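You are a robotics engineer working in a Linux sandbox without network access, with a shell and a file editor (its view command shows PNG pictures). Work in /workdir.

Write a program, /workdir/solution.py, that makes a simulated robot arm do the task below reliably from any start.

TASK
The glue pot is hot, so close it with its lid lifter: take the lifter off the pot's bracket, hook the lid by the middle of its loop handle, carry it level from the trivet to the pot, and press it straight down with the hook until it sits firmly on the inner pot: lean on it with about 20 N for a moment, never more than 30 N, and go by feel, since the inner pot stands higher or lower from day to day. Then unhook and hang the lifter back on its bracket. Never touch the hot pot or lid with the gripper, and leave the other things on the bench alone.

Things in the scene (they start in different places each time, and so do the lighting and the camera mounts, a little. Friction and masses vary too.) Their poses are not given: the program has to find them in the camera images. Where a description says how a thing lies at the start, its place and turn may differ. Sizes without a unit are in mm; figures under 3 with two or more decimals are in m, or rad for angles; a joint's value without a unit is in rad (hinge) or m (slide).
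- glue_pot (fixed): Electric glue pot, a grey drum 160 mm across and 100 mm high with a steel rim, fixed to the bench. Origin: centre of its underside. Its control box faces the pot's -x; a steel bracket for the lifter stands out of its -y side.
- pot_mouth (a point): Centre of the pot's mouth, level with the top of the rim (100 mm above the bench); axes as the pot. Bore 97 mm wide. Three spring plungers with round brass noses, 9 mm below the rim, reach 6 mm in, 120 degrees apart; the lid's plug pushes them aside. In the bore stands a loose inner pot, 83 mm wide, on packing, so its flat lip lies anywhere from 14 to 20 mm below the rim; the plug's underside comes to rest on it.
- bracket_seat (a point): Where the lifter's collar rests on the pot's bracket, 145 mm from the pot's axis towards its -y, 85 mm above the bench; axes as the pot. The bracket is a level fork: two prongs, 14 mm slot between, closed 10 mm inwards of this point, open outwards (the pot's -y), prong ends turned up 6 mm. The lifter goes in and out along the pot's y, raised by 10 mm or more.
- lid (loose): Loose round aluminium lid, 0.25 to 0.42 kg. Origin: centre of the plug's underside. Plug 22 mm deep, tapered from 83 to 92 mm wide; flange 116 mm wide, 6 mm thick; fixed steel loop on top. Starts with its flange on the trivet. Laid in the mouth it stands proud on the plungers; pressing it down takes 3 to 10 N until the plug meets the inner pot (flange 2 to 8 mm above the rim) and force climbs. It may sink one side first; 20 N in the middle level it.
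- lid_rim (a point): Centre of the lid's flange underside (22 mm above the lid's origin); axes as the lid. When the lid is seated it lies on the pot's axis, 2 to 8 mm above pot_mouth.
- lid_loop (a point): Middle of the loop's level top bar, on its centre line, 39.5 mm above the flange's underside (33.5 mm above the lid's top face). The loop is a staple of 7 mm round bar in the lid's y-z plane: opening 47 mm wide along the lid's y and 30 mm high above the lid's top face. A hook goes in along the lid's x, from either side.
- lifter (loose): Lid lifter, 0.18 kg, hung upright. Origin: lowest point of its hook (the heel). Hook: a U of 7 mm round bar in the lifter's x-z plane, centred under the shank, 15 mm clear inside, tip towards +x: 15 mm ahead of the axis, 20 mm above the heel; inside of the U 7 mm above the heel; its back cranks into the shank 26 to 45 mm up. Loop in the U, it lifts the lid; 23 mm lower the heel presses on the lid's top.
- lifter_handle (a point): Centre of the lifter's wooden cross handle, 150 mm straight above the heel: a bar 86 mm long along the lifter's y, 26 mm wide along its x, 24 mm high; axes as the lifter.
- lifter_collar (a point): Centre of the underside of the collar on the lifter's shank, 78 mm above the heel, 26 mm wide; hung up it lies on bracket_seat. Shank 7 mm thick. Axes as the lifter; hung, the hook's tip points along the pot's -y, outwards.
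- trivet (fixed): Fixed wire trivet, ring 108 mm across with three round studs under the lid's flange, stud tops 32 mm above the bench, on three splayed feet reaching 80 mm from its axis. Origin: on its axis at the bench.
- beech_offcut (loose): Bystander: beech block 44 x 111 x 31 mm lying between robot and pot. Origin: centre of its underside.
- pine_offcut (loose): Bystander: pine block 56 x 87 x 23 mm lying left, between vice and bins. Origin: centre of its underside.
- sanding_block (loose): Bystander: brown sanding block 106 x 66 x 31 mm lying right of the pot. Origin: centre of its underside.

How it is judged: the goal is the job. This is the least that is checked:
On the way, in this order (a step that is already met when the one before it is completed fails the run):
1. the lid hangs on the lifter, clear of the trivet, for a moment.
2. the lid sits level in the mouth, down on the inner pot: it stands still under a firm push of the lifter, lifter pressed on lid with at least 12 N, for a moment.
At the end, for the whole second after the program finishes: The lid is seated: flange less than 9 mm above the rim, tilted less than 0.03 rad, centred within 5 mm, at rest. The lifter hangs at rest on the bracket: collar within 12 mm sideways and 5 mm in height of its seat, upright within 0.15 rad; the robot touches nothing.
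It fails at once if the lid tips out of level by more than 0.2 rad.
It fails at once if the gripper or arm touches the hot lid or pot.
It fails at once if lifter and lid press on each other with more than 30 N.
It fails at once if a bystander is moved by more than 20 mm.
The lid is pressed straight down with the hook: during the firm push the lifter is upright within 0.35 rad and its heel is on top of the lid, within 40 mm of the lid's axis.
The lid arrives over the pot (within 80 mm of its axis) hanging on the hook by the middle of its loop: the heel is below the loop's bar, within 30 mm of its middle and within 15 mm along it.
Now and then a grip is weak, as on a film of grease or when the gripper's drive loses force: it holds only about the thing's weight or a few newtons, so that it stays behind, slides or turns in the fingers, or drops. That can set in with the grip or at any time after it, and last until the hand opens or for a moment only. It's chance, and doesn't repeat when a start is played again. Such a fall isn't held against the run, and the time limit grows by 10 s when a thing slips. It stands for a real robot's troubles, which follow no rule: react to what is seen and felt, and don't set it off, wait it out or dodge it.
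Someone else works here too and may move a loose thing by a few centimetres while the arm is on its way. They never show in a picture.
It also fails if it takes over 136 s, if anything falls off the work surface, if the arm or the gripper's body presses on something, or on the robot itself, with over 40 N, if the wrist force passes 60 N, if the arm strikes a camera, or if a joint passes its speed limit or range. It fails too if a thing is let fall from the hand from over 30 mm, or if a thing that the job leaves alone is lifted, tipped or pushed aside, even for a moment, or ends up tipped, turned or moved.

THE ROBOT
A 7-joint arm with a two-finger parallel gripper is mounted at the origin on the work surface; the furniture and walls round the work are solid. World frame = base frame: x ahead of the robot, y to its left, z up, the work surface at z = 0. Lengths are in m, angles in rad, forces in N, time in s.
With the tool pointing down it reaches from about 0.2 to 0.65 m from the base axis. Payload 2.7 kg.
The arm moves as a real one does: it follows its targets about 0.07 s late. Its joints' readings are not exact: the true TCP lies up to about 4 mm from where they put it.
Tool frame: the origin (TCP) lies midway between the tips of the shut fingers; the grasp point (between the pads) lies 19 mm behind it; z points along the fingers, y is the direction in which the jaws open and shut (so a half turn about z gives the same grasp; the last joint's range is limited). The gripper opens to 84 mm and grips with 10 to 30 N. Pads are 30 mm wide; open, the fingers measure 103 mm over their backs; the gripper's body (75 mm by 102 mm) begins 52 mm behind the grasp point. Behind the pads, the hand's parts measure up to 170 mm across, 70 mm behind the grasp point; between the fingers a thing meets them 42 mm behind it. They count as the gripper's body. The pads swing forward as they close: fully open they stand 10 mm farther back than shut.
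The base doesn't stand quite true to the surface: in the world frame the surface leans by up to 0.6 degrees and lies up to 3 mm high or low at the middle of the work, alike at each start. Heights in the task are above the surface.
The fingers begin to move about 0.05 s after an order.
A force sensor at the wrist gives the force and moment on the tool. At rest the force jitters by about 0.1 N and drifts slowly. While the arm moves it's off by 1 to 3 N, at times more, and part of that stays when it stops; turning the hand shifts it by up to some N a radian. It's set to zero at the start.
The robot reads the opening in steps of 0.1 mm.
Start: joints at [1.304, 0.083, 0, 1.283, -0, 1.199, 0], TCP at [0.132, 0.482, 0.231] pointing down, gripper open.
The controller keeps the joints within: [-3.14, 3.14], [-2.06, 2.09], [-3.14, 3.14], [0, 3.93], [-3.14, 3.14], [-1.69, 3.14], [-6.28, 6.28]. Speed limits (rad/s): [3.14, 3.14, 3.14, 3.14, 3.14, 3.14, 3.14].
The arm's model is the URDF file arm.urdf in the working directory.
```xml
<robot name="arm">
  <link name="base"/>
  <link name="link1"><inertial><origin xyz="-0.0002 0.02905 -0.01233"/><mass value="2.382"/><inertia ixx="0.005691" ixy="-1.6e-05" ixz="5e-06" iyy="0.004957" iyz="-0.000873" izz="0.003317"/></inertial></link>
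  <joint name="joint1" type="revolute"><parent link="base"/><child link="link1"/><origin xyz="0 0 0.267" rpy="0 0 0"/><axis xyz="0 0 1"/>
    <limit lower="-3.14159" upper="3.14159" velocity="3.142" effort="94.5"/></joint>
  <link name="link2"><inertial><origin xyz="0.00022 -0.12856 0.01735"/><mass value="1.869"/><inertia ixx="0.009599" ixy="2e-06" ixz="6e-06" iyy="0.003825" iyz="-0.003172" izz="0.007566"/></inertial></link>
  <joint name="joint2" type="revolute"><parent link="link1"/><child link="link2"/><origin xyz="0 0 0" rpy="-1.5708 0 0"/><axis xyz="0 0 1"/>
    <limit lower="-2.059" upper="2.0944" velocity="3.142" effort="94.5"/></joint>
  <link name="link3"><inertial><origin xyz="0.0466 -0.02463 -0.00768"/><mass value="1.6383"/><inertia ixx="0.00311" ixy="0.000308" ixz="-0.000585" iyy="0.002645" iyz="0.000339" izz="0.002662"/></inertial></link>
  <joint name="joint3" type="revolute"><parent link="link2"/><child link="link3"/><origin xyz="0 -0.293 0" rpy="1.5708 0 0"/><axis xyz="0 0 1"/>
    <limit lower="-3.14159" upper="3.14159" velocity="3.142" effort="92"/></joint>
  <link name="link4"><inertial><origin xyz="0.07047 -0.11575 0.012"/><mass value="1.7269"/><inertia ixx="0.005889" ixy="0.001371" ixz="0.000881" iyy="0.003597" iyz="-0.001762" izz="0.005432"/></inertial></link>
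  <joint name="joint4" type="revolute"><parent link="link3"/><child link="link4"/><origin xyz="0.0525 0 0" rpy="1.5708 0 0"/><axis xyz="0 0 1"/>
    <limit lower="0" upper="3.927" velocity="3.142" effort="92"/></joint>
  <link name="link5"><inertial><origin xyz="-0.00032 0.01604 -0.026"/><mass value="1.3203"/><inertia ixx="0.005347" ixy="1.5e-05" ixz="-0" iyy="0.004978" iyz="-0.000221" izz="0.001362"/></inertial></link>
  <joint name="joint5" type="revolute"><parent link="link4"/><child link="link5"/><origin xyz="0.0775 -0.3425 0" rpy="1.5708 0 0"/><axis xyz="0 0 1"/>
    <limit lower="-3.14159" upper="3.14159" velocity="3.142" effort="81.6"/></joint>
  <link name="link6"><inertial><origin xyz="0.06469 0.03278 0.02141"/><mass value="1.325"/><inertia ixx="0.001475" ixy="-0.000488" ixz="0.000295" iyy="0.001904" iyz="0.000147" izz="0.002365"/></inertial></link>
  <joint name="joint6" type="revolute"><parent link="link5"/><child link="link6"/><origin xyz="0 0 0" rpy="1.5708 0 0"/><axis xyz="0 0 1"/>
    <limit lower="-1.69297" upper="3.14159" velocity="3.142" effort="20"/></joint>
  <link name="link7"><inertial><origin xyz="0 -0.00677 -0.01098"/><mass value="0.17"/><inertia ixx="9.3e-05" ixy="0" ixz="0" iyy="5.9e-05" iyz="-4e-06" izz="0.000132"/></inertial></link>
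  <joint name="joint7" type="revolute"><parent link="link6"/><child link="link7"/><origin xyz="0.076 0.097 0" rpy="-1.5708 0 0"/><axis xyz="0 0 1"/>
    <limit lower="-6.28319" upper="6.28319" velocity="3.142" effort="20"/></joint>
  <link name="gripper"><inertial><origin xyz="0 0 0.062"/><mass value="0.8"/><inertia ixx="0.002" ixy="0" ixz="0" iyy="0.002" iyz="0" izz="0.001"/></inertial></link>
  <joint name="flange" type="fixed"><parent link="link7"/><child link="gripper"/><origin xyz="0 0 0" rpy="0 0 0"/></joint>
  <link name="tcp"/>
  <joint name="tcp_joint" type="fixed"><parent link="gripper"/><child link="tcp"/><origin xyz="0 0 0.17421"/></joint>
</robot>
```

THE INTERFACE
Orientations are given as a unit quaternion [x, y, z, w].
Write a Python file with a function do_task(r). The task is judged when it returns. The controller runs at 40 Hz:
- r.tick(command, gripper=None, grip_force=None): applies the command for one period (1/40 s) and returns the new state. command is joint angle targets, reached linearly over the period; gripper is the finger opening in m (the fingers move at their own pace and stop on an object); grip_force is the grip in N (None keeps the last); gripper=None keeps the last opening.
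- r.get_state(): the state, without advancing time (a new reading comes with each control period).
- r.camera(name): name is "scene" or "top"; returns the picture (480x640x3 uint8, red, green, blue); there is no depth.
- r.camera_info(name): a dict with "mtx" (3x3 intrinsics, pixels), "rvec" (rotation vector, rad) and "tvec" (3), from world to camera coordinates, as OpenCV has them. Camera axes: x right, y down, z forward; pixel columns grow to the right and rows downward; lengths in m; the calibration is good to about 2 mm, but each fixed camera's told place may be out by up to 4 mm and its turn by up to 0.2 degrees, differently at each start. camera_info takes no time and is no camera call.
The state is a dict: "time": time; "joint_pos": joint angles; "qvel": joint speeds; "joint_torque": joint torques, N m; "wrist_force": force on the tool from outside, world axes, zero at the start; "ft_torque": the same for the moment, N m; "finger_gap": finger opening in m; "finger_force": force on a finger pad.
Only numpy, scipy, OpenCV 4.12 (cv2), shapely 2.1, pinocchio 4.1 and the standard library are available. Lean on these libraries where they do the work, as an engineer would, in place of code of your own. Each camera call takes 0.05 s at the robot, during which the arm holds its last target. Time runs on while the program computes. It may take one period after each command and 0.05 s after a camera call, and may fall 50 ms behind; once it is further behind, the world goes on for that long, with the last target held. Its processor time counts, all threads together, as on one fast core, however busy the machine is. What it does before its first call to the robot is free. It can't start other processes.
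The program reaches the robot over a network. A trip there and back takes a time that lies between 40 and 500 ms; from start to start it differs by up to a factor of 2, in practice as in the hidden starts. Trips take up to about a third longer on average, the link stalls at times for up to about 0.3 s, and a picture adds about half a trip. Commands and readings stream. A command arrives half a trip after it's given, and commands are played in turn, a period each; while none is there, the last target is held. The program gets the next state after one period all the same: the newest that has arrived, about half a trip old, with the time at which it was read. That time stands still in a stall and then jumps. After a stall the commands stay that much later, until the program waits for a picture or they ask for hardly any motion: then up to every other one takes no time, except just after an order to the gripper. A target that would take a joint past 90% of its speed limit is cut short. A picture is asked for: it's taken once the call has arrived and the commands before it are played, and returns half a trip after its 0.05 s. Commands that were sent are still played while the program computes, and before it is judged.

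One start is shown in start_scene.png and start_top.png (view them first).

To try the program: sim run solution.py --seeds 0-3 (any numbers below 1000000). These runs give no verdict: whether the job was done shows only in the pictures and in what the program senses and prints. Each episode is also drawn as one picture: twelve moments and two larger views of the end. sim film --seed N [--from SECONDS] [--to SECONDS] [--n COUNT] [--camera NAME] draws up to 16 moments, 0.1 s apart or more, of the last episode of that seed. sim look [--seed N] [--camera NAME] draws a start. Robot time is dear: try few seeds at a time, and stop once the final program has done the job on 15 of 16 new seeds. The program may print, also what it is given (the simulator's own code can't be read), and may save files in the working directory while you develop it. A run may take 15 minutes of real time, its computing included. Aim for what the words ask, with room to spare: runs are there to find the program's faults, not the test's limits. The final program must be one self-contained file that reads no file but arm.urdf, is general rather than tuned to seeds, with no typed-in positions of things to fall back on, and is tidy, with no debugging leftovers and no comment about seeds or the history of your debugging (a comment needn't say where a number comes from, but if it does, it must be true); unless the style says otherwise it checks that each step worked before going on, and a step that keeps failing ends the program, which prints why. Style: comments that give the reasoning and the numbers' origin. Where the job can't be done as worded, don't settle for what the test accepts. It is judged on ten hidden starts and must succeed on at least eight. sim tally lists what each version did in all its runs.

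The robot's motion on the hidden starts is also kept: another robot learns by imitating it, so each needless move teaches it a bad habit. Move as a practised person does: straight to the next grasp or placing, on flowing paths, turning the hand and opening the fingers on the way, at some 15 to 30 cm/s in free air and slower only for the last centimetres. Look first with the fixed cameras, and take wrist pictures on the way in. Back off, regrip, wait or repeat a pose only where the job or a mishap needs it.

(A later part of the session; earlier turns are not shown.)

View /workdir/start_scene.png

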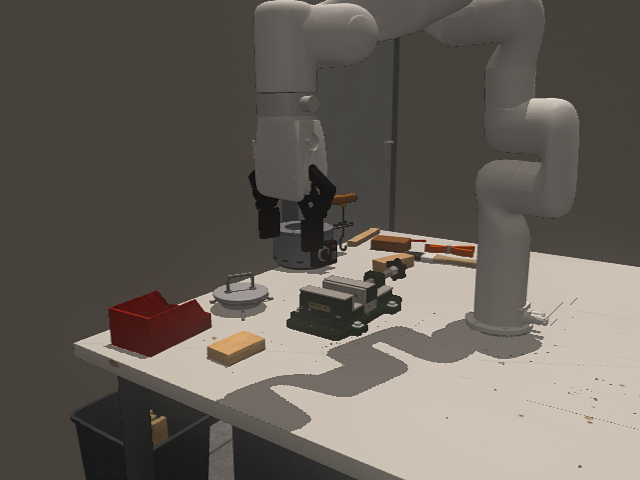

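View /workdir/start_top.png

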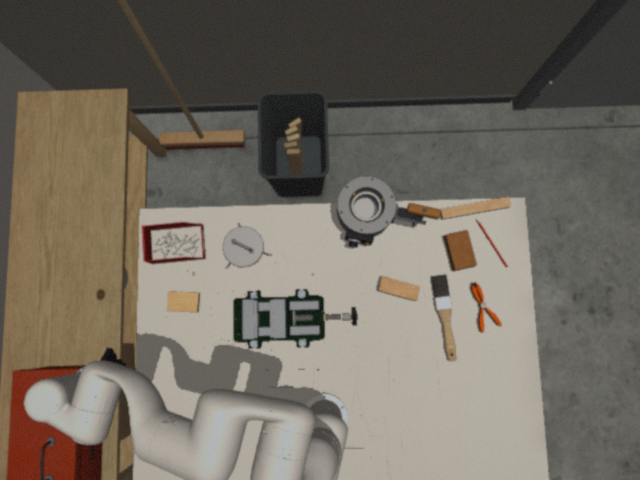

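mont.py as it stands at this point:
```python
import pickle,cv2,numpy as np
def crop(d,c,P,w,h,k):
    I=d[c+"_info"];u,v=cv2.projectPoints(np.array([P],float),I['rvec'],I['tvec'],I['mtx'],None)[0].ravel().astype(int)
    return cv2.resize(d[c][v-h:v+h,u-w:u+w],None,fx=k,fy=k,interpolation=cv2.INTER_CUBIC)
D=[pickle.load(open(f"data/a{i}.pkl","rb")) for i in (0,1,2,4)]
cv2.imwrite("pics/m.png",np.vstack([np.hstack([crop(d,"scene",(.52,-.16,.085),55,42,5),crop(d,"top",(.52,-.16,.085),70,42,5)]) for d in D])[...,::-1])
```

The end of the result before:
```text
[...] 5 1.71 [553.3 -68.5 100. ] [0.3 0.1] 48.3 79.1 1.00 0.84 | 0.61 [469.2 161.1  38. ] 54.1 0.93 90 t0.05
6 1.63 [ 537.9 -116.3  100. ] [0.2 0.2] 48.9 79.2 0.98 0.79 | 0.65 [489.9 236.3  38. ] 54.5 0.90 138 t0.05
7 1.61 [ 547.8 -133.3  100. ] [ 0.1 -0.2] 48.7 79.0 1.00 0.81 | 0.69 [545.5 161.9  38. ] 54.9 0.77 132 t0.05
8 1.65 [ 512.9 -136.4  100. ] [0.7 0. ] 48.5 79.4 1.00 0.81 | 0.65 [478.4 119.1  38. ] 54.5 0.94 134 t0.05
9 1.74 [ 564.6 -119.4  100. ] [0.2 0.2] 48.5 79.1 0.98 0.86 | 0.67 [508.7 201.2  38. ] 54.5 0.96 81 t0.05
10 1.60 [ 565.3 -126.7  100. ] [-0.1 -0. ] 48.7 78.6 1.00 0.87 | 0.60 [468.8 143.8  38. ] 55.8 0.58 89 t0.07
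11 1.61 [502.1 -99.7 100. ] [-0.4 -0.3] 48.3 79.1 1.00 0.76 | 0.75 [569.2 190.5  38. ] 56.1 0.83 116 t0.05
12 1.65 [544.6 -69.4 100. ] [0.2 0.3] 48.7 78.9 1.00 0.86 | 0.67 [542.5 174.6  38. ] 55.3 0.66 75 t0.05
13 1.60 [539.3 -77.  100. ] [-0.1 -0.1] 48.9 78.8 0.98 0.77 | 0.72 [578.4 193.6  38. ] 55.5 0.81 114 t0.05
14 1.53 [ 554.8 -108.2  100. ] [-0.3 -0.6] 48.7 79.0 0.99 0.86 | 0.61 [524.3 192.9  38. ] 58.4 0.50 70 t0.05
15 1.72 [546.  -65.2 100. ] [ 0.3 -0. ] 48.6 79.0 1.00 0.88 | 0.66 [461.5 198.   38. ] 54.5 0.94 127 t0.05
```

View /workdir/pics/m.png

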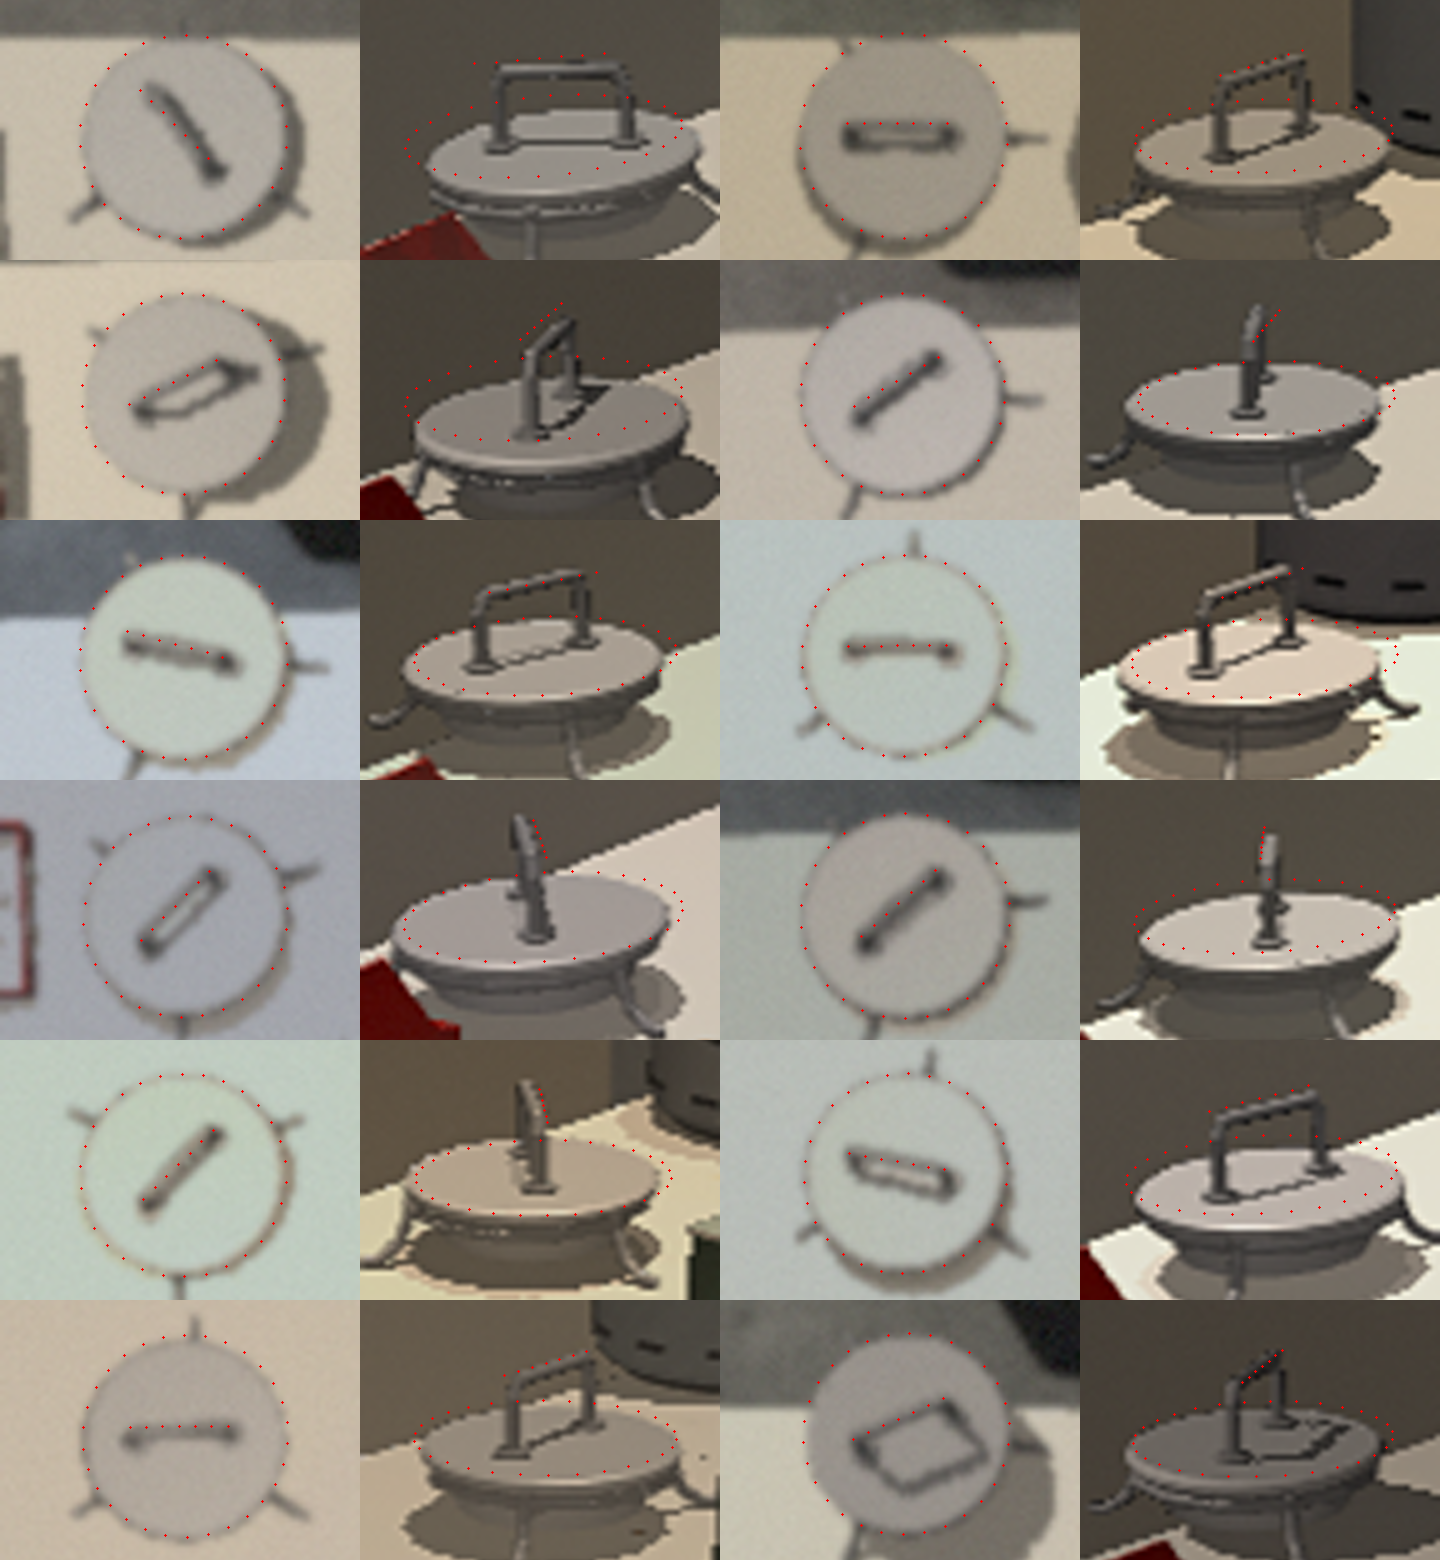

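```bash
cd /workdir; cat > rec.py <<'E'

import pickle as _pk, time as _tm, traceback as _tb
class _Rec:
    def __init__(s,r): s.r=r; s.log=[]; s.pics=[]
    def tick(s,q,gripper=None,grip_force=None):
        st=s.r.tick(q,gripper,grip_force); s.log.append((np.array(q),gripper,dict(st))); return st
    def get_state(s): return s.r.get_state()
    def camera_info(s,n): return s.r.camera_info(n)
    def camera(s,n):
        im=s.r.camera(n); s.pics.append((n,im,s.r.camera_info(n),dict(s.r.get_state()),len(s.log))); return im
_do=do_task
def do_task(r):
    R=_Rec(r)
    try: _do(R)
    except Exception: print(_tb.format_exc())
    finally:
        _pk.dump((R.log,R.pics),open("data/run_@SEED@.pkl","wb"))
E
cat > go.sh <<'E'
#!/bin/bash
f=$1; shift
for s in "$@"; do cat $f rec.py | sed "s/@SEED@/$s/" > dev_$s.py; sim run dev_$s.py --seeds $s; rm dev_$s.py; done
E
chmod +x go.sh
cat > exp_body.py <<'E'
import pinocchio as pin
M=pin.buildModelFromUrdf("arm.urdf"); DD=M.createData(); F=M.getFrameId("tcp")
def fk(q):
    pin.framesForwardKinematics(M,DD,q); return DD.oMf[F].copy()
def ik(T,q):
    q=q.copy()
    for _ in range(4):
        C=fk(q); e=np.r_[T.translation-C.translation,pin.log3(T.rotation@C.rotation.T)]
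        J=pin.computeFrameJacobian(M,DD,q,F,pin.LOCAL_WORLD_ALIGNED)
        n=np.zeros(7); n[2]=-q[2]
        q+=n+J.T@np.linalg.solve(J@J.T+1e-5*np.eye(6),e-J@n)
    return q
def down(a): # tool y along heading a
    y=heading(a); return np.column_stack([np.cross(y,-UP),y,-UP])
def do_task(r):
    v=View(r.camera("top"),r.camera_info("top")); r.camera("scene")
    pot=find_pot(v)[1][0]; _,(lid,_,_),ly=find_lid(v,pot)
    a=np.radians(np.arange(-180,0,.25))
    P=pot+0.065*UP+heading(a)[:,None]*np.linspace(.105,.185,20)[:,None]
    a=a[gaussian_filter1d(orange(v.colours(v.project(P))).mean(1),12).argmax()]
    out=heading(a); h=pot+.145*out; h[2]=.138
    S={'q':r.get_state()['joint_pos'].copy()}
    def mv(p,yaw,T,g=None):
        A=fk(S['q']); w=pin.log3(down(yaw)@A.rotation.T); n=int(T*40)
        for i in range(1,n+1):
            s=i/n; s=s**3*(10-15*s+6*s*s)
            S['q']=ik(pin.SE3(pin.exp3(w*s)@A.rotation,A.translation+(p-A.translation)*s),S['q']); r.tick(S['q'],g,30)
    def wait(T,g=None,l=""):
        for i in range(int(T*40)): s=r.tick(S['q'],g,30)
        print(l,round(s['time'],2),s['wrist_force'].round(2),s['ft_torque'].round(3),s['finger_gap'],round(s['finger_force'],1),((fk(s['joint_pos']).translation-fk(S['q']).translation)*1e3).round(2),(fk(S['q']).translation*1e3).round(1))
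        return s
    print(fk(S['q']).rotation,pot,lid,a,ly)
    y=a+np.pi/2
    mv(h+.1*UP,y,3.5,.06); wait(.3); r.camera("scene"); r.camera("top")
    mv(h,y,1.2); wait(.7,l="open");r.camera("scene"); wait(1.2,0,l="shut"); r.camera("scene");r.camera("top")
    mv(h+.016*UP,y,.7); wait(.7,l="raised"); mv(h+.016*UP+.045*out,y,1); wait(.7,l="out");r.camera("scene")
    mv(h+.13*UP+.045*out,y,1.2); wait(.5); r.camera("scene")
    y=ly-np.pi/2; p=lid+.032*heading(y)+.131*UP
    mv(p+.1*UP,y,3); wait(.7,l="over"); r.camera("scene")
    mv(p+.012*UP,y,1.2); s=wait(.7,l="low"); r.camera("scene");r.camera("top")
    f0=s['wrist_force'][2]; z=.008
    while z>-.012:
        z-=.001 if s['wrist_force'][2]-f0<.5 else .0003
        mv(p+z*UP-.008*heading(y),y,.2); s=wait(.6,l="z%.4f"%z)
        if s['wrist_force'][2]-f0>6: break
    r.camera("scene")
    p=p+z*UP
    mv(p+.005*UP-.008*heading(y),y,.5); p=p-.032*heading(y); mv(p+.005*UP,y,1); wait(.6,l="in"); r.camera("scene")
    mv(p+.03*UP,y,1.5); wait(.6,l="lift"); r.camera("scene")
    mv(p+.13*UP,y,1.5); wait(.6,l="lift"); r.camera("scene")
    p=np.r_[pot[:2],p[2]]
    mv(p+.13*UP,y,2.5); wait(.6,l="pot"); r.camera("scene");r.camera("top")
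    mv(p+.085*UP,y,2.5); s=wait(.6,l="laid"); r.camera("scene"); p+=.004*heading(y)
    f0=s['wrist_force'][2]; z=.085
    while z>.06:
        z-=.001 if s['wrist_force'][2]-f0<8 else .0004
        mv(p+z*UP,y,.2); s=wait(.6,l="z%.4f"%z)
        if s['wrist_force'][2]-f0>19: break
    wait(1); r.camera("scene")
E
cat vis.py exp_body.py > exp.py; ./go.sh exp.py 1
```

```text
seed 1: ran (69.11 s, 0.13 s of it while the program computed)
  peaks (forces smoothed over 0.04 s; joint_speed as a share of its limit): {'wrist_N': 19.91, 'joint_speed': 0.46}
  printed:
    [[ 2.63639693e-01  9.64621227e-01 -3.66453502e-06]
     [ 9.64621227e-01 -2.63639692e-01  2.02923200e-06]
     [ 9.91323378e-07 -4.06987437e-06 -1.00000000e+00]] [ 0.53161289 -0.04956112  0.1       ] [0.53149205 0.13841951 0.038     ] -1.261000384565903 1.5533430342749532
     4.53 [ 0.23  0.36 -0.22] [ 0.003 -0.005 -0.003] 0.060048 0.0 [ 0.02 -0.17 -0.12] [ 575.8 -187.7  238. ]
    open 7.22 [0.54 0.38 0.09] [ 0.012  0.002 -0.008] 0.060048 0.0 [ 0. -0. -0.] [ 575.8 -187.7  138. ]
    shut 8.84 [0.45 0.37 0.5 ] [ 0.022 -0.016 -0.005] 0.025703999999999998 17.0 [ 0.04 -0.02  0.1 ] [ 575.8 -187.7  138. ]
    raised 11.02 [ 1.1   0.64 -1.76] [ 0.042 -0.146 -0.002] 0.025272 33.2 [-0.1   0.23 -0.55] [ 575.8 -187.7  154. ]
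    out 12.72 [ 0.1   0.54 -1.39] [ 0.02   0.001 -0.002] 0.025272 33.2 [-0.35  0.13 -0.79] [ 589.5 -230.5  154. ]
     14.83 [ 0.43  0.5  -1.78] [ 0.015 -0.001 -0.014] 0.025272 33.2 [-0.19  0.08 -0.79] [ 589.5 -230.5  268. ]
    over 18.94 [ 0.16  0.02 -1.75] [ 0.015 -0.002 -0.009] 0.025272 33.2 [-0.22 -0.05 -0.7 ] [563.5 137.9 269. ]
    low 21.24 [ 0.3   0.06 -1.65] [ 0.012 -0.007 -0.005] 0.025272 33.2 [-0.33 -0.08 -0.7 ] [563.5 137.9 181. ]
    z0.0070 22.85 [ 0.41  0.32 -1.71] [ 0.016 -0.004 -0.008] 0.025272 33.2 [-0.34 -0.08 -0.66] [555.5 138.  176. ]
    z0.0060 23.65 [ 0.2   0.27 -1.62] [ 0.014 -0.005  0.002] 0.025272 33.2 [-0.34 -0.09 -0.68] [555.5 138.  175. ]
    z0.0050 24.45 [ 0.06  0.31 -1.51] [ 0.016 -0.005 -0.004] 0.025272 33.2 [-0.34 -0.08 -0.68] [555.5 138.  174. ]
    z0.0040 25.24 [ 0.4   0.25 -1.65] [ 0.023 -0.009 -0.002] 0.025272 33.2 [-0.34 -0.09 -0.68] [555.5 138.  173. ]
    z0.0030 26.05 [ 0.6   0.34 -1.6 ] [ 0.02  -0.01  -0.012] 0.025272 33.2 [-0.34 -0.09 -0.68] [555.5 138.  172. ]
    z0.0020 26.84 [ 0.28  0.1  -1.7 ] [ 0.016 -0.004  0.002] 0.025272 33.2 [-0.34 -0.09 -0.68] [555.5 138.  171. ]
    z0.0010 27.65 [ 0.2   0.2  -1.97] [ 0.017 -0.009 -0.004] 0.025272 33.2 [-0.34 -0.09 -0.68] [555.5 138.  170. ]
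    z0.0000 28.45 [ 0.44  0.15 -1.75] [ 0.007 -0.006 -0.006] 0.025272 33.2 [-0.34 -0.09 -0.68] [555.5 138.  169. ]
    z-0.0010 29.23 [ 0.53  0.35 -1.91] [ 0.024 -0.017 -0.001] 0.025272 33.2 [-0.34 -0.09 -0.68] [555.5 138.  168. ]
    z-0.0020 30.04 [0.01 0.19 0.03] [-0.026  0.109 -0.008] 0.025272 33.5 [-0.15 -0.03 -0.1 ] [555.5 138.  167. ]
    z-0.0023 30.84 [-0.1   0.35  0.68] [-0.039  0.176 -0.014] 0.025272 33.6 [-0.08 -0.    0.13] [555.5 138.  166.7]
    z-0.0026 31.65 [-0.45  0.21  1.59] [-0.054  0.224 -0.014] 0.025272 33.8 [0.   0.02 0.36] [555.5 138.  166.4]
    z-0.0029 32.45 [-0.63  0.07  2.19] [-0.07   0.268 -0.008] 0.025272 33.9 [0.09 0.04 0.59] [555.5 138.  166.1]
    z-0.0032 33.24 [-0.91 -0.04  3.11] [-0.08   0.315 -0.013] 0.025272 34.0 [0.16 0.07 0.83] [555.5 138.  165.8]
    z-0.0035 34.04 [-1.07 -0.09  3.79] [-0.105  0.386 -0.016] 0.025272 34.1 [0.24 0.09 1.07] [555.5 138.  165.5]
    z-0.0038 34.84 [-1.25 -0.2   4.73] [-0.111  0.439 -0.01 ] 0.025272 34.3 [0.32 0.11 1.31] [555.5 138.  165.2]
    in 37.36 [ 1.04  0.04 -1.1 ] [ 0.015 -0.215  0.004] 0.025272 33.2 [ 0.04 -0.09 -0.28] [531.5 138.4 170.2]
    lift 39.85 [ 0.45  0.34 -5.57] [ 0.066 -0.09   0.006] 0.025272 32.5 [-0.9  -0.23 -1.97] [531.5 138.4 195.2]
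    lift 42.4 [ 0.16  0.26 -5.62] [ 0.047 -0.026  0.   ] 0.025272 32.5 [-0.64 -0.17 -2.15] [531.5 138.4 295.2]
    pot 45.91 [ 0.32  0.08 -5.83] [ 0.037 -0.018 -0.009] 0.025272 32.5 [-0.68  0.06 -2.09] [531.6 -49.6 295.2]
    laid 49.81 [ 3.68 -0.02  0.49] [-0.006 -0.949  0.029] 0.025272 33.4 [1.23 0.05 0.96] [531.6 -49.6 250.2]
    z0.0840 51.02 [ 1.67  0.01 -0.88] [-0.023 -0.364  0.005] 0.025272 33.2 [ 0.26 -0.02 -0.15] [535.6 -49.6 249.2]
    z0.0830 51.82 [ 1.75  0.02 -0.87] [-0.001 -0.416  0.017] 0.025272 33.3 [0.39 0.02 0.03] [535.6 -49.6 248.2]
    z0.0820 52.62 [ 2.07 -0.05 -0.44] [-0.004 -0.508  0.017] 0.025272 33.4 [0.54 0.03 0.22] [535.6 -49.6 247.2]
    z0.0810 53.41 [2.3  0.   0.46] [-0.015 -0.574  0.009] 0.025272 33.5 [0.74 0.01 0.57] [535.6 -49.6 246.2]
    z0.0800 54.23 [ 2.33 -0.09  1.6 ] [-0.045 -0.617  0.014] 0.025272 33.7 [ 0.97 -0.05  1.03] [535.6 -49.6 245.2]
    z0.0790 55.02 [ 2.56 -0.26  3.24] [-0.103 -0.58   0.013] 0.025272 34.1 [ 1.21 -0.16  1.67] [535.6 -49.6 244.2]
    z0.0780 55.82 [ 2.19 -0.16  5.16] [-0.122 -0.492  0.002] 0.025272 34.5 [ 1.44 -0.22  2.37] [535.6 -49.6 243.2]
    z0.0770 56.62 [ 1.82 -0.07  7.49] [-0.15  -0.412  0.006] 0.025272 34.8 [ 1.68 -0.27  3.08] [535.6 -49.6 242.2]
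    z0.0760 57.42 [ 1.64 -0.13  9.5 ] [-0.196 -0.36  -0.001] 0.025272 35.1 [ 1.95 -0.35  3.8 ] [535.6 -49.6 241.2]
    z0.0756 58.22 [ 1.32  0.09 10.48] [-0.208 -0.314  0.006] 0.025272 35.3 [ 2.04 -0.37  4.11] [535.6 -49.6 240.8]
    z0.0752 59.02 [ 1.38 -0.07 11.26] [-0.218 -0.285  0.007] 0.025272 35.4 [ 2.14 -0.4   4.41] [535.6 -49.6 240.4]
    z0.0748 59.82 [ 1.32 -0.12 12.15] [-0.237 -0.26   0.002] 0.025272 35.6 [ 2.25 -0.42  4.72] [535.6 -49.6 240. ]
    z0.0744 60.62 [ 1.01 -0.17 13.06] [-0.224 -0.191  0.004] 0.025272 35.8 [ 2.33 -0.43  5.03] [535.6 -49.6 239.6]
    z0.0740 61.42 [ 0.65 -0.15 14.14] [-0.23  -0.154  0.001] 0.025272 35.9 [ 2.44 -0.42  5.35] [535.6 -49.6 239.2]
    z0.0736 62.23 [ 0.54 -0.16 15.31] [-0.219 -0.098 -0.002] 0.025272 36.1 [ 2.54 -0.41  5.67] [535.6 -49.6 238.8]
    z0.0732 63.02 [ 0.46 -0.18 16.12] [-0.21  -0.063 -0.003] 0.02538 36.3 [ 2.65 -0.39  6.  ] [535.6 -49.6 238.4]
    z0.0728 63.82 [ 0.48 -0.12 17.05] [-0.188 -0.036  0.003] 0.02538 36.4 [ 2.78 -0.36  6.31] [535.6 -49.6 238. ]
    z0.0724 64.62 [ 0.47 -0.12 18.13] [-0.167 -0.04  -0.008] 0.02538 36.6 [ 2.92 -0.33  6.63] [535.6 -49.6 237.6]
    z0.0720 65.42 [ 0.52  0.08 18.83] [-0.148 -0.081 -0.012] 0.02538 36.7 [ 3.08 -0.3   6.94] [535.6 -49.6 237.2]
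    z0.0716 66.22 [ 0.52  0.11 19.55] [-0.125 -0.085 -0.002] 0.02538 36.9 [ 3.23 -0.27  7.26] [535.6 -49.6 236.8]
     67.22 [ 0.54 -0.04 19.55] [-0.131 -0.086  0.002] 0.02538 36.9 [ 3.23 -0.27  7.26] [535.6 -49.6 236.8]
seed 1 drawn, picture: /workdir/pics/film_22_1.png
1 run
```

```bash
cd /workdir; cp data/run_1.pkl data/exp_1.pkl; cat > show.py <<'E'
import sys,pickle
from exp import *
log,pics=pickle.load(open(sys.argv[1],"rb"))
out=[]
for n,im,info,s,k in pics[2:]:
    v=View(im,info); T=fk(s['joint_pos']); c=v.project(T.translation-.075*UP)
    cr=cv2.resize(cv2.getRectSubPix(im,(101,141),tuple(np.round(c))),None,fx=3.5,fy=3.5,interpolation=cv2.INTER_CUBIC)
    cv2.putText(cr,"%.1f"%s['time'],(5,20),0,.6,(255,255,0),2); out.append(cr)
while len(out)%5: out.append(out[0]*0)
cv2.imwrite("pics/m.png",np.vstack([np.hstack(out[i:i+5]) for i in range(0,len(out),5)])[...,::-1])
E
python3 show.py data/exp_1.pkl
```

View /workdir/pics/m.png

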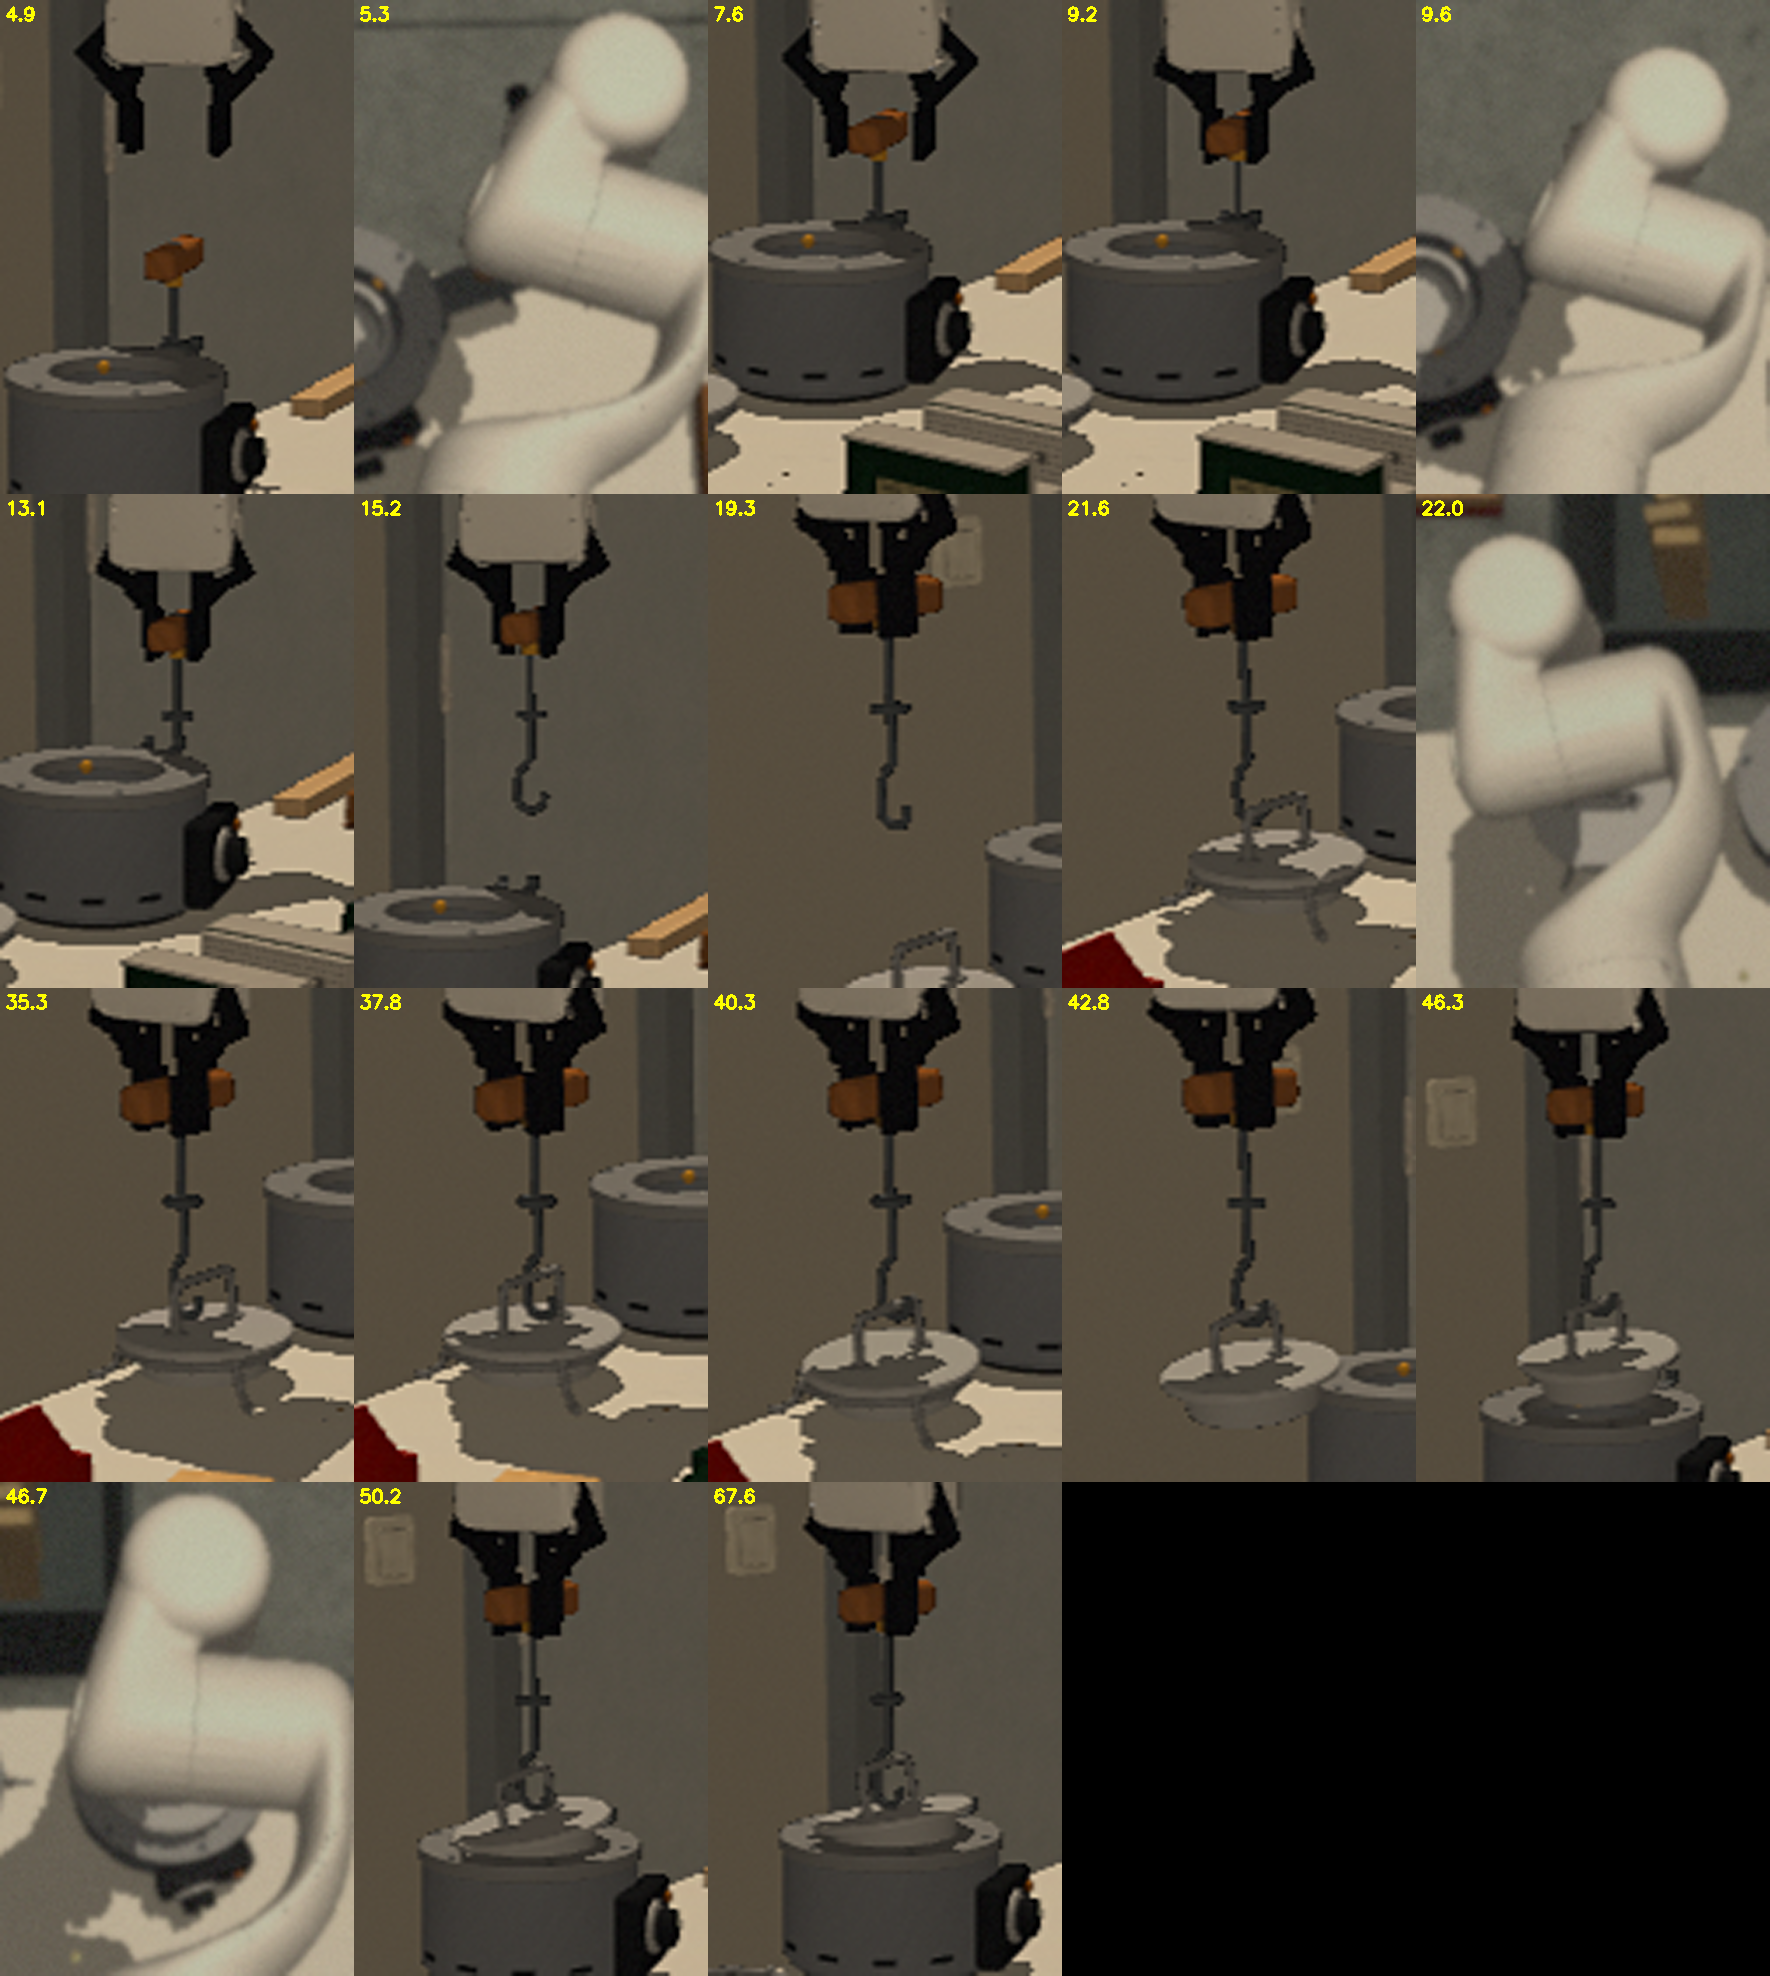

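```bash
cd /workdir; cat > fit.py <<'E'
from exp import *
def rod(eye, a, b, ra, rb=None):
    a, b = np.array(a, float), np.array(b, float)
    n = max(1, round(np.linalg.norm(b - a) / 0.0025))
    s = (np.arange(n)[:, None] + 0.5) / n
    side = np.cross(b - a, eye - a)
    side = side / np.linalg.norm(side) * (ra + s * ((rb or ra) - ra))
    axis = a + s * (b - a)
    return np.hstack([np.vstack([axis + side, axis - side]), np.tile(b - a, (2 * n, 1))])
def arc(eye, z, radius, facing=-1.0):
    out = heading(np.arange(0, 2 * np.pi, 0.003 / radius))
    out = out[out @ eye / np.hypot(*eye[:2]) >= facing]
    return np.hstack([z * UP + radius * out, np.cross(UP, out)])
def wire(eye, corners):
    return np.vstack([rod(eye, a, b, 0.0035) for a, b in zip(corners, corners[1:])])
def loop_outline(eye):
    return np.vstack([rod(eye,(0,-.021,BAR_H),(0,.021,BAR_H),.0035)]+[rod(eye,(0,y,.005),(0,y,.028),.0035) for y in (-BAR_HALF,BAR_HALF)])
def lid_outline(eye):
    return np.vstack([arc(eye, 0, 0.057), arc(eye, -.006, LID_R, 0.1), loop_outline(eye)])
def hung_lid_outline(eye):
    return np.vstack([lid_outline(eye), arc(eye, -.028, .0415, 0.1), rod(eye,-.028*UP,-.016*UP,.0415,.044)])
def pot_outline(eye):
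    return np.vstack([arc(eye,0,BORE_R),arc(eye,0,.0795),rod(eye,-.09*UP,-.015*UP,RIM_R)])
def lifter_outline(eye):
    a=np.linspace(0,np.pi,7)
    u=[(.011,0,.018)]+[(.011*np.cos(t),0,.0145-.011*np.sin(t)) for t in a]+[(-.011,0,.026),(0,0,.045),(0,0,.073)]
    return np.vstack([wire(eye,u),rod(eye,.088*UP,.125*UP,.0035)])
def fit_outline(view, outline, pose, tilt=0.0, turn=0.0, reach=7):
    spread=np.array([.005,.005,.005,tilt,tilt,turn])
    x=np.zeros(6)
    ray=pose.translation-view.eye; ray/=np.linalg.norm(ray)
    def moved(x):
        d=x*spread
        return pin.SE3(pose.rotation@pin.exp3(d[3:]),pose.translation+d[:3]+2*ray*(ray@d[:3]))
    for reach, widths in ((reach,(1.5,1.2,1,.8,.7)),(0,(.7,.6,.5,.5,.5))):
        shape=outline(moved(x).actInv(view.eye))
        def pixels(x,p=shape[:,:3]):
            T=moved(x); return view.project(p@T.rotation.T+T.translation)
        uv=pixels(x); t=pixels(x,shape[:,:3]+1e-3*shape[:,3:])-uv
        n=t[:,::-1]*[1,-1]/np.linalg.norm(t,axis=1,keepdims=True)
        J=np.column_stack([np.sum((pixels(x+.01*e)-uv)*n,1)/.01 for e in np.eye(6)])
        s=np.arange(-1.5*reach-3,1.5*reach+3.1,.25)
        c=view.colours(uv[:,None]+s[:,None]*n[:,None])
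        g=np.linalg.norm(gaussian_filter1d(c,1.6,axis=1,order=1),axis=2)*4
        strength=g*g/(g*g+8**2); rows=np.arange(len(uv))
        k=np.arange(-reach,reach+.1,.5); shifts=np.stack(np.meshgrid(k,k),-1).reshape(-1,2)@n.T
        at=shifts[(g/(g+15))[rows,np.round((shifts-s[0])*4).astype(int)].sum(1).argmax()]
        peak=(g>=np.roll(g,1,1))&(g>np.roll(g,-1,1)); peak[:,[0,-1]]=False
        x0=x
        for w in widths:
            like=peak*strength*np.exp(-.5*((s-at[:,None])/w)**2)
            W=like.max(1)/.5**2; y=s[like.argmax(1)]+J@x0
            x=np.linalg.solve(J.T*W@J+np.eye(6),J.T*W@y); at=J@(x-x0)
    view.dbg=getattr(view,'dbg',[])+[(pixels(x),like.max(1))]
    return moved(x),like.max(1).mean()
def up(p,yaw=0): return pin.SE3(pin.exp3(yaw*UP),np.array(p,float))
def draw(v,c,w=50,h=60,k=5,gain=1.6):
    o=np.round(v.project(c)).astype(int)-[w,h]
    im=cv2.resize(np.clip(v.image[o[1]:o[1]+2*h,o[0]:o[0]+2*w]*gain,0,255).astype(np.uint8),None,fx=k,fy=k,interpolation=cv2.INTER_CUBIC)
    for P,W in getattr(v,'dbg',[]):
        for p,w_ in zip((P-o+.5)*k,W): cv2.circle(im,tuple(p.astype(int).tolist()),1,(0,255,0) if w_>.3 else (255,0,0),-1)
    return im
def sheet(out,n,f="pics/m.png"):
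    while len(out)%n: out.append(out[0]*0)
    cv2.imwrite(f,np.vstack([np.hstack(out[i:i+n]) for i in range(0,len(out),n)])[...,::-1])
E
cat > t2.py <<'E'
from fit import *
import pickle,time
np.set_printoptions(precision=1,suppress=True)
log,pics=pickle.load(open("data/exp_1.pkl","rb"))
pot=np.array([.53161,-.04956,.1]);lid=np.array([.53149,.13842,.038]); out=[]
def rep(l,v,o,T,*a):
    t=time.process_time();P,q=fit_outline(v,o,T,*a); print("  ",l,(P.translation-T.translation)*1e3,v.project(P.translation)-v.project(T.translation),"rot",pin.log3(P.rotation@T.rotation.T)*1e3,"q%.2f t%.3f"%(q,time.process_time()-t))
for n,im,info,s,k in pics:
    if n=="top": continue
    v=View(im,info);T=fk(s['joint_pos']);t=s['time'];print(t)
    R=T.rotation; L=pin.SE3(np.column_stack([-R[:,1],-R[:,0],-R[:,2]]),T.translation+.131*R[:,2])
    rep("pot",v,pot_outline,up(pot))
    if t<38: rep("lid",v,lid_outline,up(lid,-.017),0,.1)
    if t>15: rep("lifter",v,lifter_outline,L,.02,0)
    if t>38: rep("hung",v,hung_lid_outline if t<48 else lid_outline,up(L.translation-(.023 if t<48 else 0)*UP,-.017),.1,.1)
    if t>15 and not 36<t<39: out.append(draw(v,L.translation+.015*UP,45,55,5))
sheet(out,3)
E
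python3 t2.py
```

View /workdir/pics/m.png

```text
0.6583
   pot [-4.9  6.7 -2.6] [0.  1.7] rot [0. 0. 0.] q0.56 t0.028
   lid [-9.  11.3 -1.7] [-0.3  2.6] rot [  0.   -0.  -18.2] q0.73 t0.011
4.9417
   pot [ 13.6 -15.2  -8.9] [-0.7  1.7] rot [0. 0. 0.] q0.69 t0.017
   lid [-9.9 12.4 -1.3] [-0.3  2.6] rot [  0.   -0.  -15.7] q0.72 t0.014
7.6417
   pot [  9.5 -10.2  -7.5] [-0.6  1.7] rot [0. 0. 0.] q0.70 t0.016
   lid [-8.8 11.2 -1.7] [-0.3  2.6] rot [  0.   -0.  -15.3] q0.72 t0.014
9.2333
   pot [ 10.9 -12.   -8. ] [-0.6  1.7] rot [0. 0. 0.] q0.70 t0.011
   lid [-9.6 11.9 -1.4] [-0.3  2.6] rot [  0.   -0.  -15.1] q0.71 t0.013
13.1333
   pot [ 12.9 -14.4  -8.8] [-0.7  1.8] rot [0. 0. 0.] q0.77 t0.017
   lid [-9.2 11.7 -1.6] [-0.3  2.6] rot [ 0.  -0.  -5.1] q0.72 t0.014
15.2417
   pot [ 15.1 -16.9  -9.5] [-0.8  1.7] rot [0. 0. 0.] q0.75 t0.015
   lid [-9.  11.3 -1.7] [-0.3  2.6] rot [  0.   -0.  -12.2] q0.72 t0.010
   lifter [-6.   9.9 -1.6] [-0.2  1.3] rot [ 1.4  0.5 -0. ] q0.79 t0.008
19.3417
   pot [ 16.4 -18.7 -10.1] [-0.8  1.8] rot [0. 0. 0.] q0.80 t0.017
   lid [ 17.  -18.3 -12.2] [-0.2  2. ] rot [  0.   -0.  -44.2] q0.67 t0.014
   lifter [-4.8 -1.9 -2.1] [2.2 1. ] rot [ 1.8  0.2 -0. ] q0.82 t0.008
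21.65
   pot [ 15.6 -17.6  -9.8] [-0.8  1.8] rot [0. 0. 0.] q0.79 t0.022
   lid [ 25.1 -25.7 -15.3] [-0.6  2. ] rot [  0.   -0.  -22.5] q0.69 t0.015
   lifter [-5.4 -1.1 -1.2] [2.1 0.8] rot [-3.4  1.9  0. ] q0.73 t0.008
35.2583
   pot [ 15.4 -17.4  -9.7] [-0.8  1.8] rot [0. 0. 0.] q0.80 t0.020
   lid [ 19.2 -20.6 -13.3] [-0.2  2.1] rot [  0.   -0.  -62.4] q0.65 t0.010
   lifter [-11.7   4.5   1.2] [2.5 0.8] rot [-3.3  2.4 -0. ] q0.78 t0.008
37.7583
   pot [ 16.3 -18.5 -10. ] [-0.8  1.8] rot [0. 0. 0.] q0.80 t0.019
   lid [ 21.6 -24.6 -14.7] [0.2 2.1] rot [  0.   -0.  -24.8] q0.67 t0.014
   lifter [-7.2 -0.2 -0.3] [2.5 0.6] rot [-1.2  6.  -0. ] q0.77 t0.008
40.3
   pot [ 16.4 -18.7 -10.1] [-0.8  1.8] rot [0. 0. 0.] q0.79 t0.017
   lifter [-4.2 -3.2 -0.8] [2.4 0.3] rot [-4.2  3.5  0. ] q0.77 t0.008
   hung [ 19.4 -24.5 -10. ] [0.8 0.3] rot [ -19.4   17.4 -118.6] q0.55 t0.015
42.8167
   pot [ 14.4 -15.7  -9.2] [-0.8  1.8] rot [0. 0. 0.] q0.72 t0.016
   lifter [-11.4   5.9  -0.1] [2.1 1. ] rot [-5.1 -1.2  0. ] q0.75 t0.008
   hung [  5.  -10.8  -5.8] [1.6 1.4] rot [-15.6  19.2 -42.8] q0.52 t0.011
46.3083
   pot [ 17.2 -19.6 -10.5] [-0.8  1.8] rot [0. 0. 0.] q0.59 t0.017
   lifter [-3.6  0.5 -2.7] [1.1 1.2] rot [-0.3 -1.7  0. ] q0.76 t0.008
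   hung [-7.6  7.7 -2.8] [0.6 1.9] rot [-16.9  29.5 -59.8] q0.52 t0.015
50.2083
   pot [-1.4  2.5 -3.6] [-0.1  1.7] rot [0. 0. 0.] q0.63 t0.015
   lifter [-7.4  5.5 -1.6] [1.1 1.3] rot [  8.  -10.4   0. ] q0.68 t0.008
   hung [ -0.8   4.7 -15.4] [-0.8  6.4] rot [-1.3 25.3  4.4] q0.53 t0.014
67.625
   pot [ 18.7 -21.7 -11. ] [-0.8  1.8] rot [0. 0. 0.] q0.70 t0.016
   lifter [-5.9  1.4 -1.5] [1.6 1. ] rot [3.4 0.3 0.1] q0.71 t0.008
   hung [ -9.7  -7.6 -16.6] [5.  6.4] rot [-23.8   3.2  -8.3] q0.51 t0.014
```

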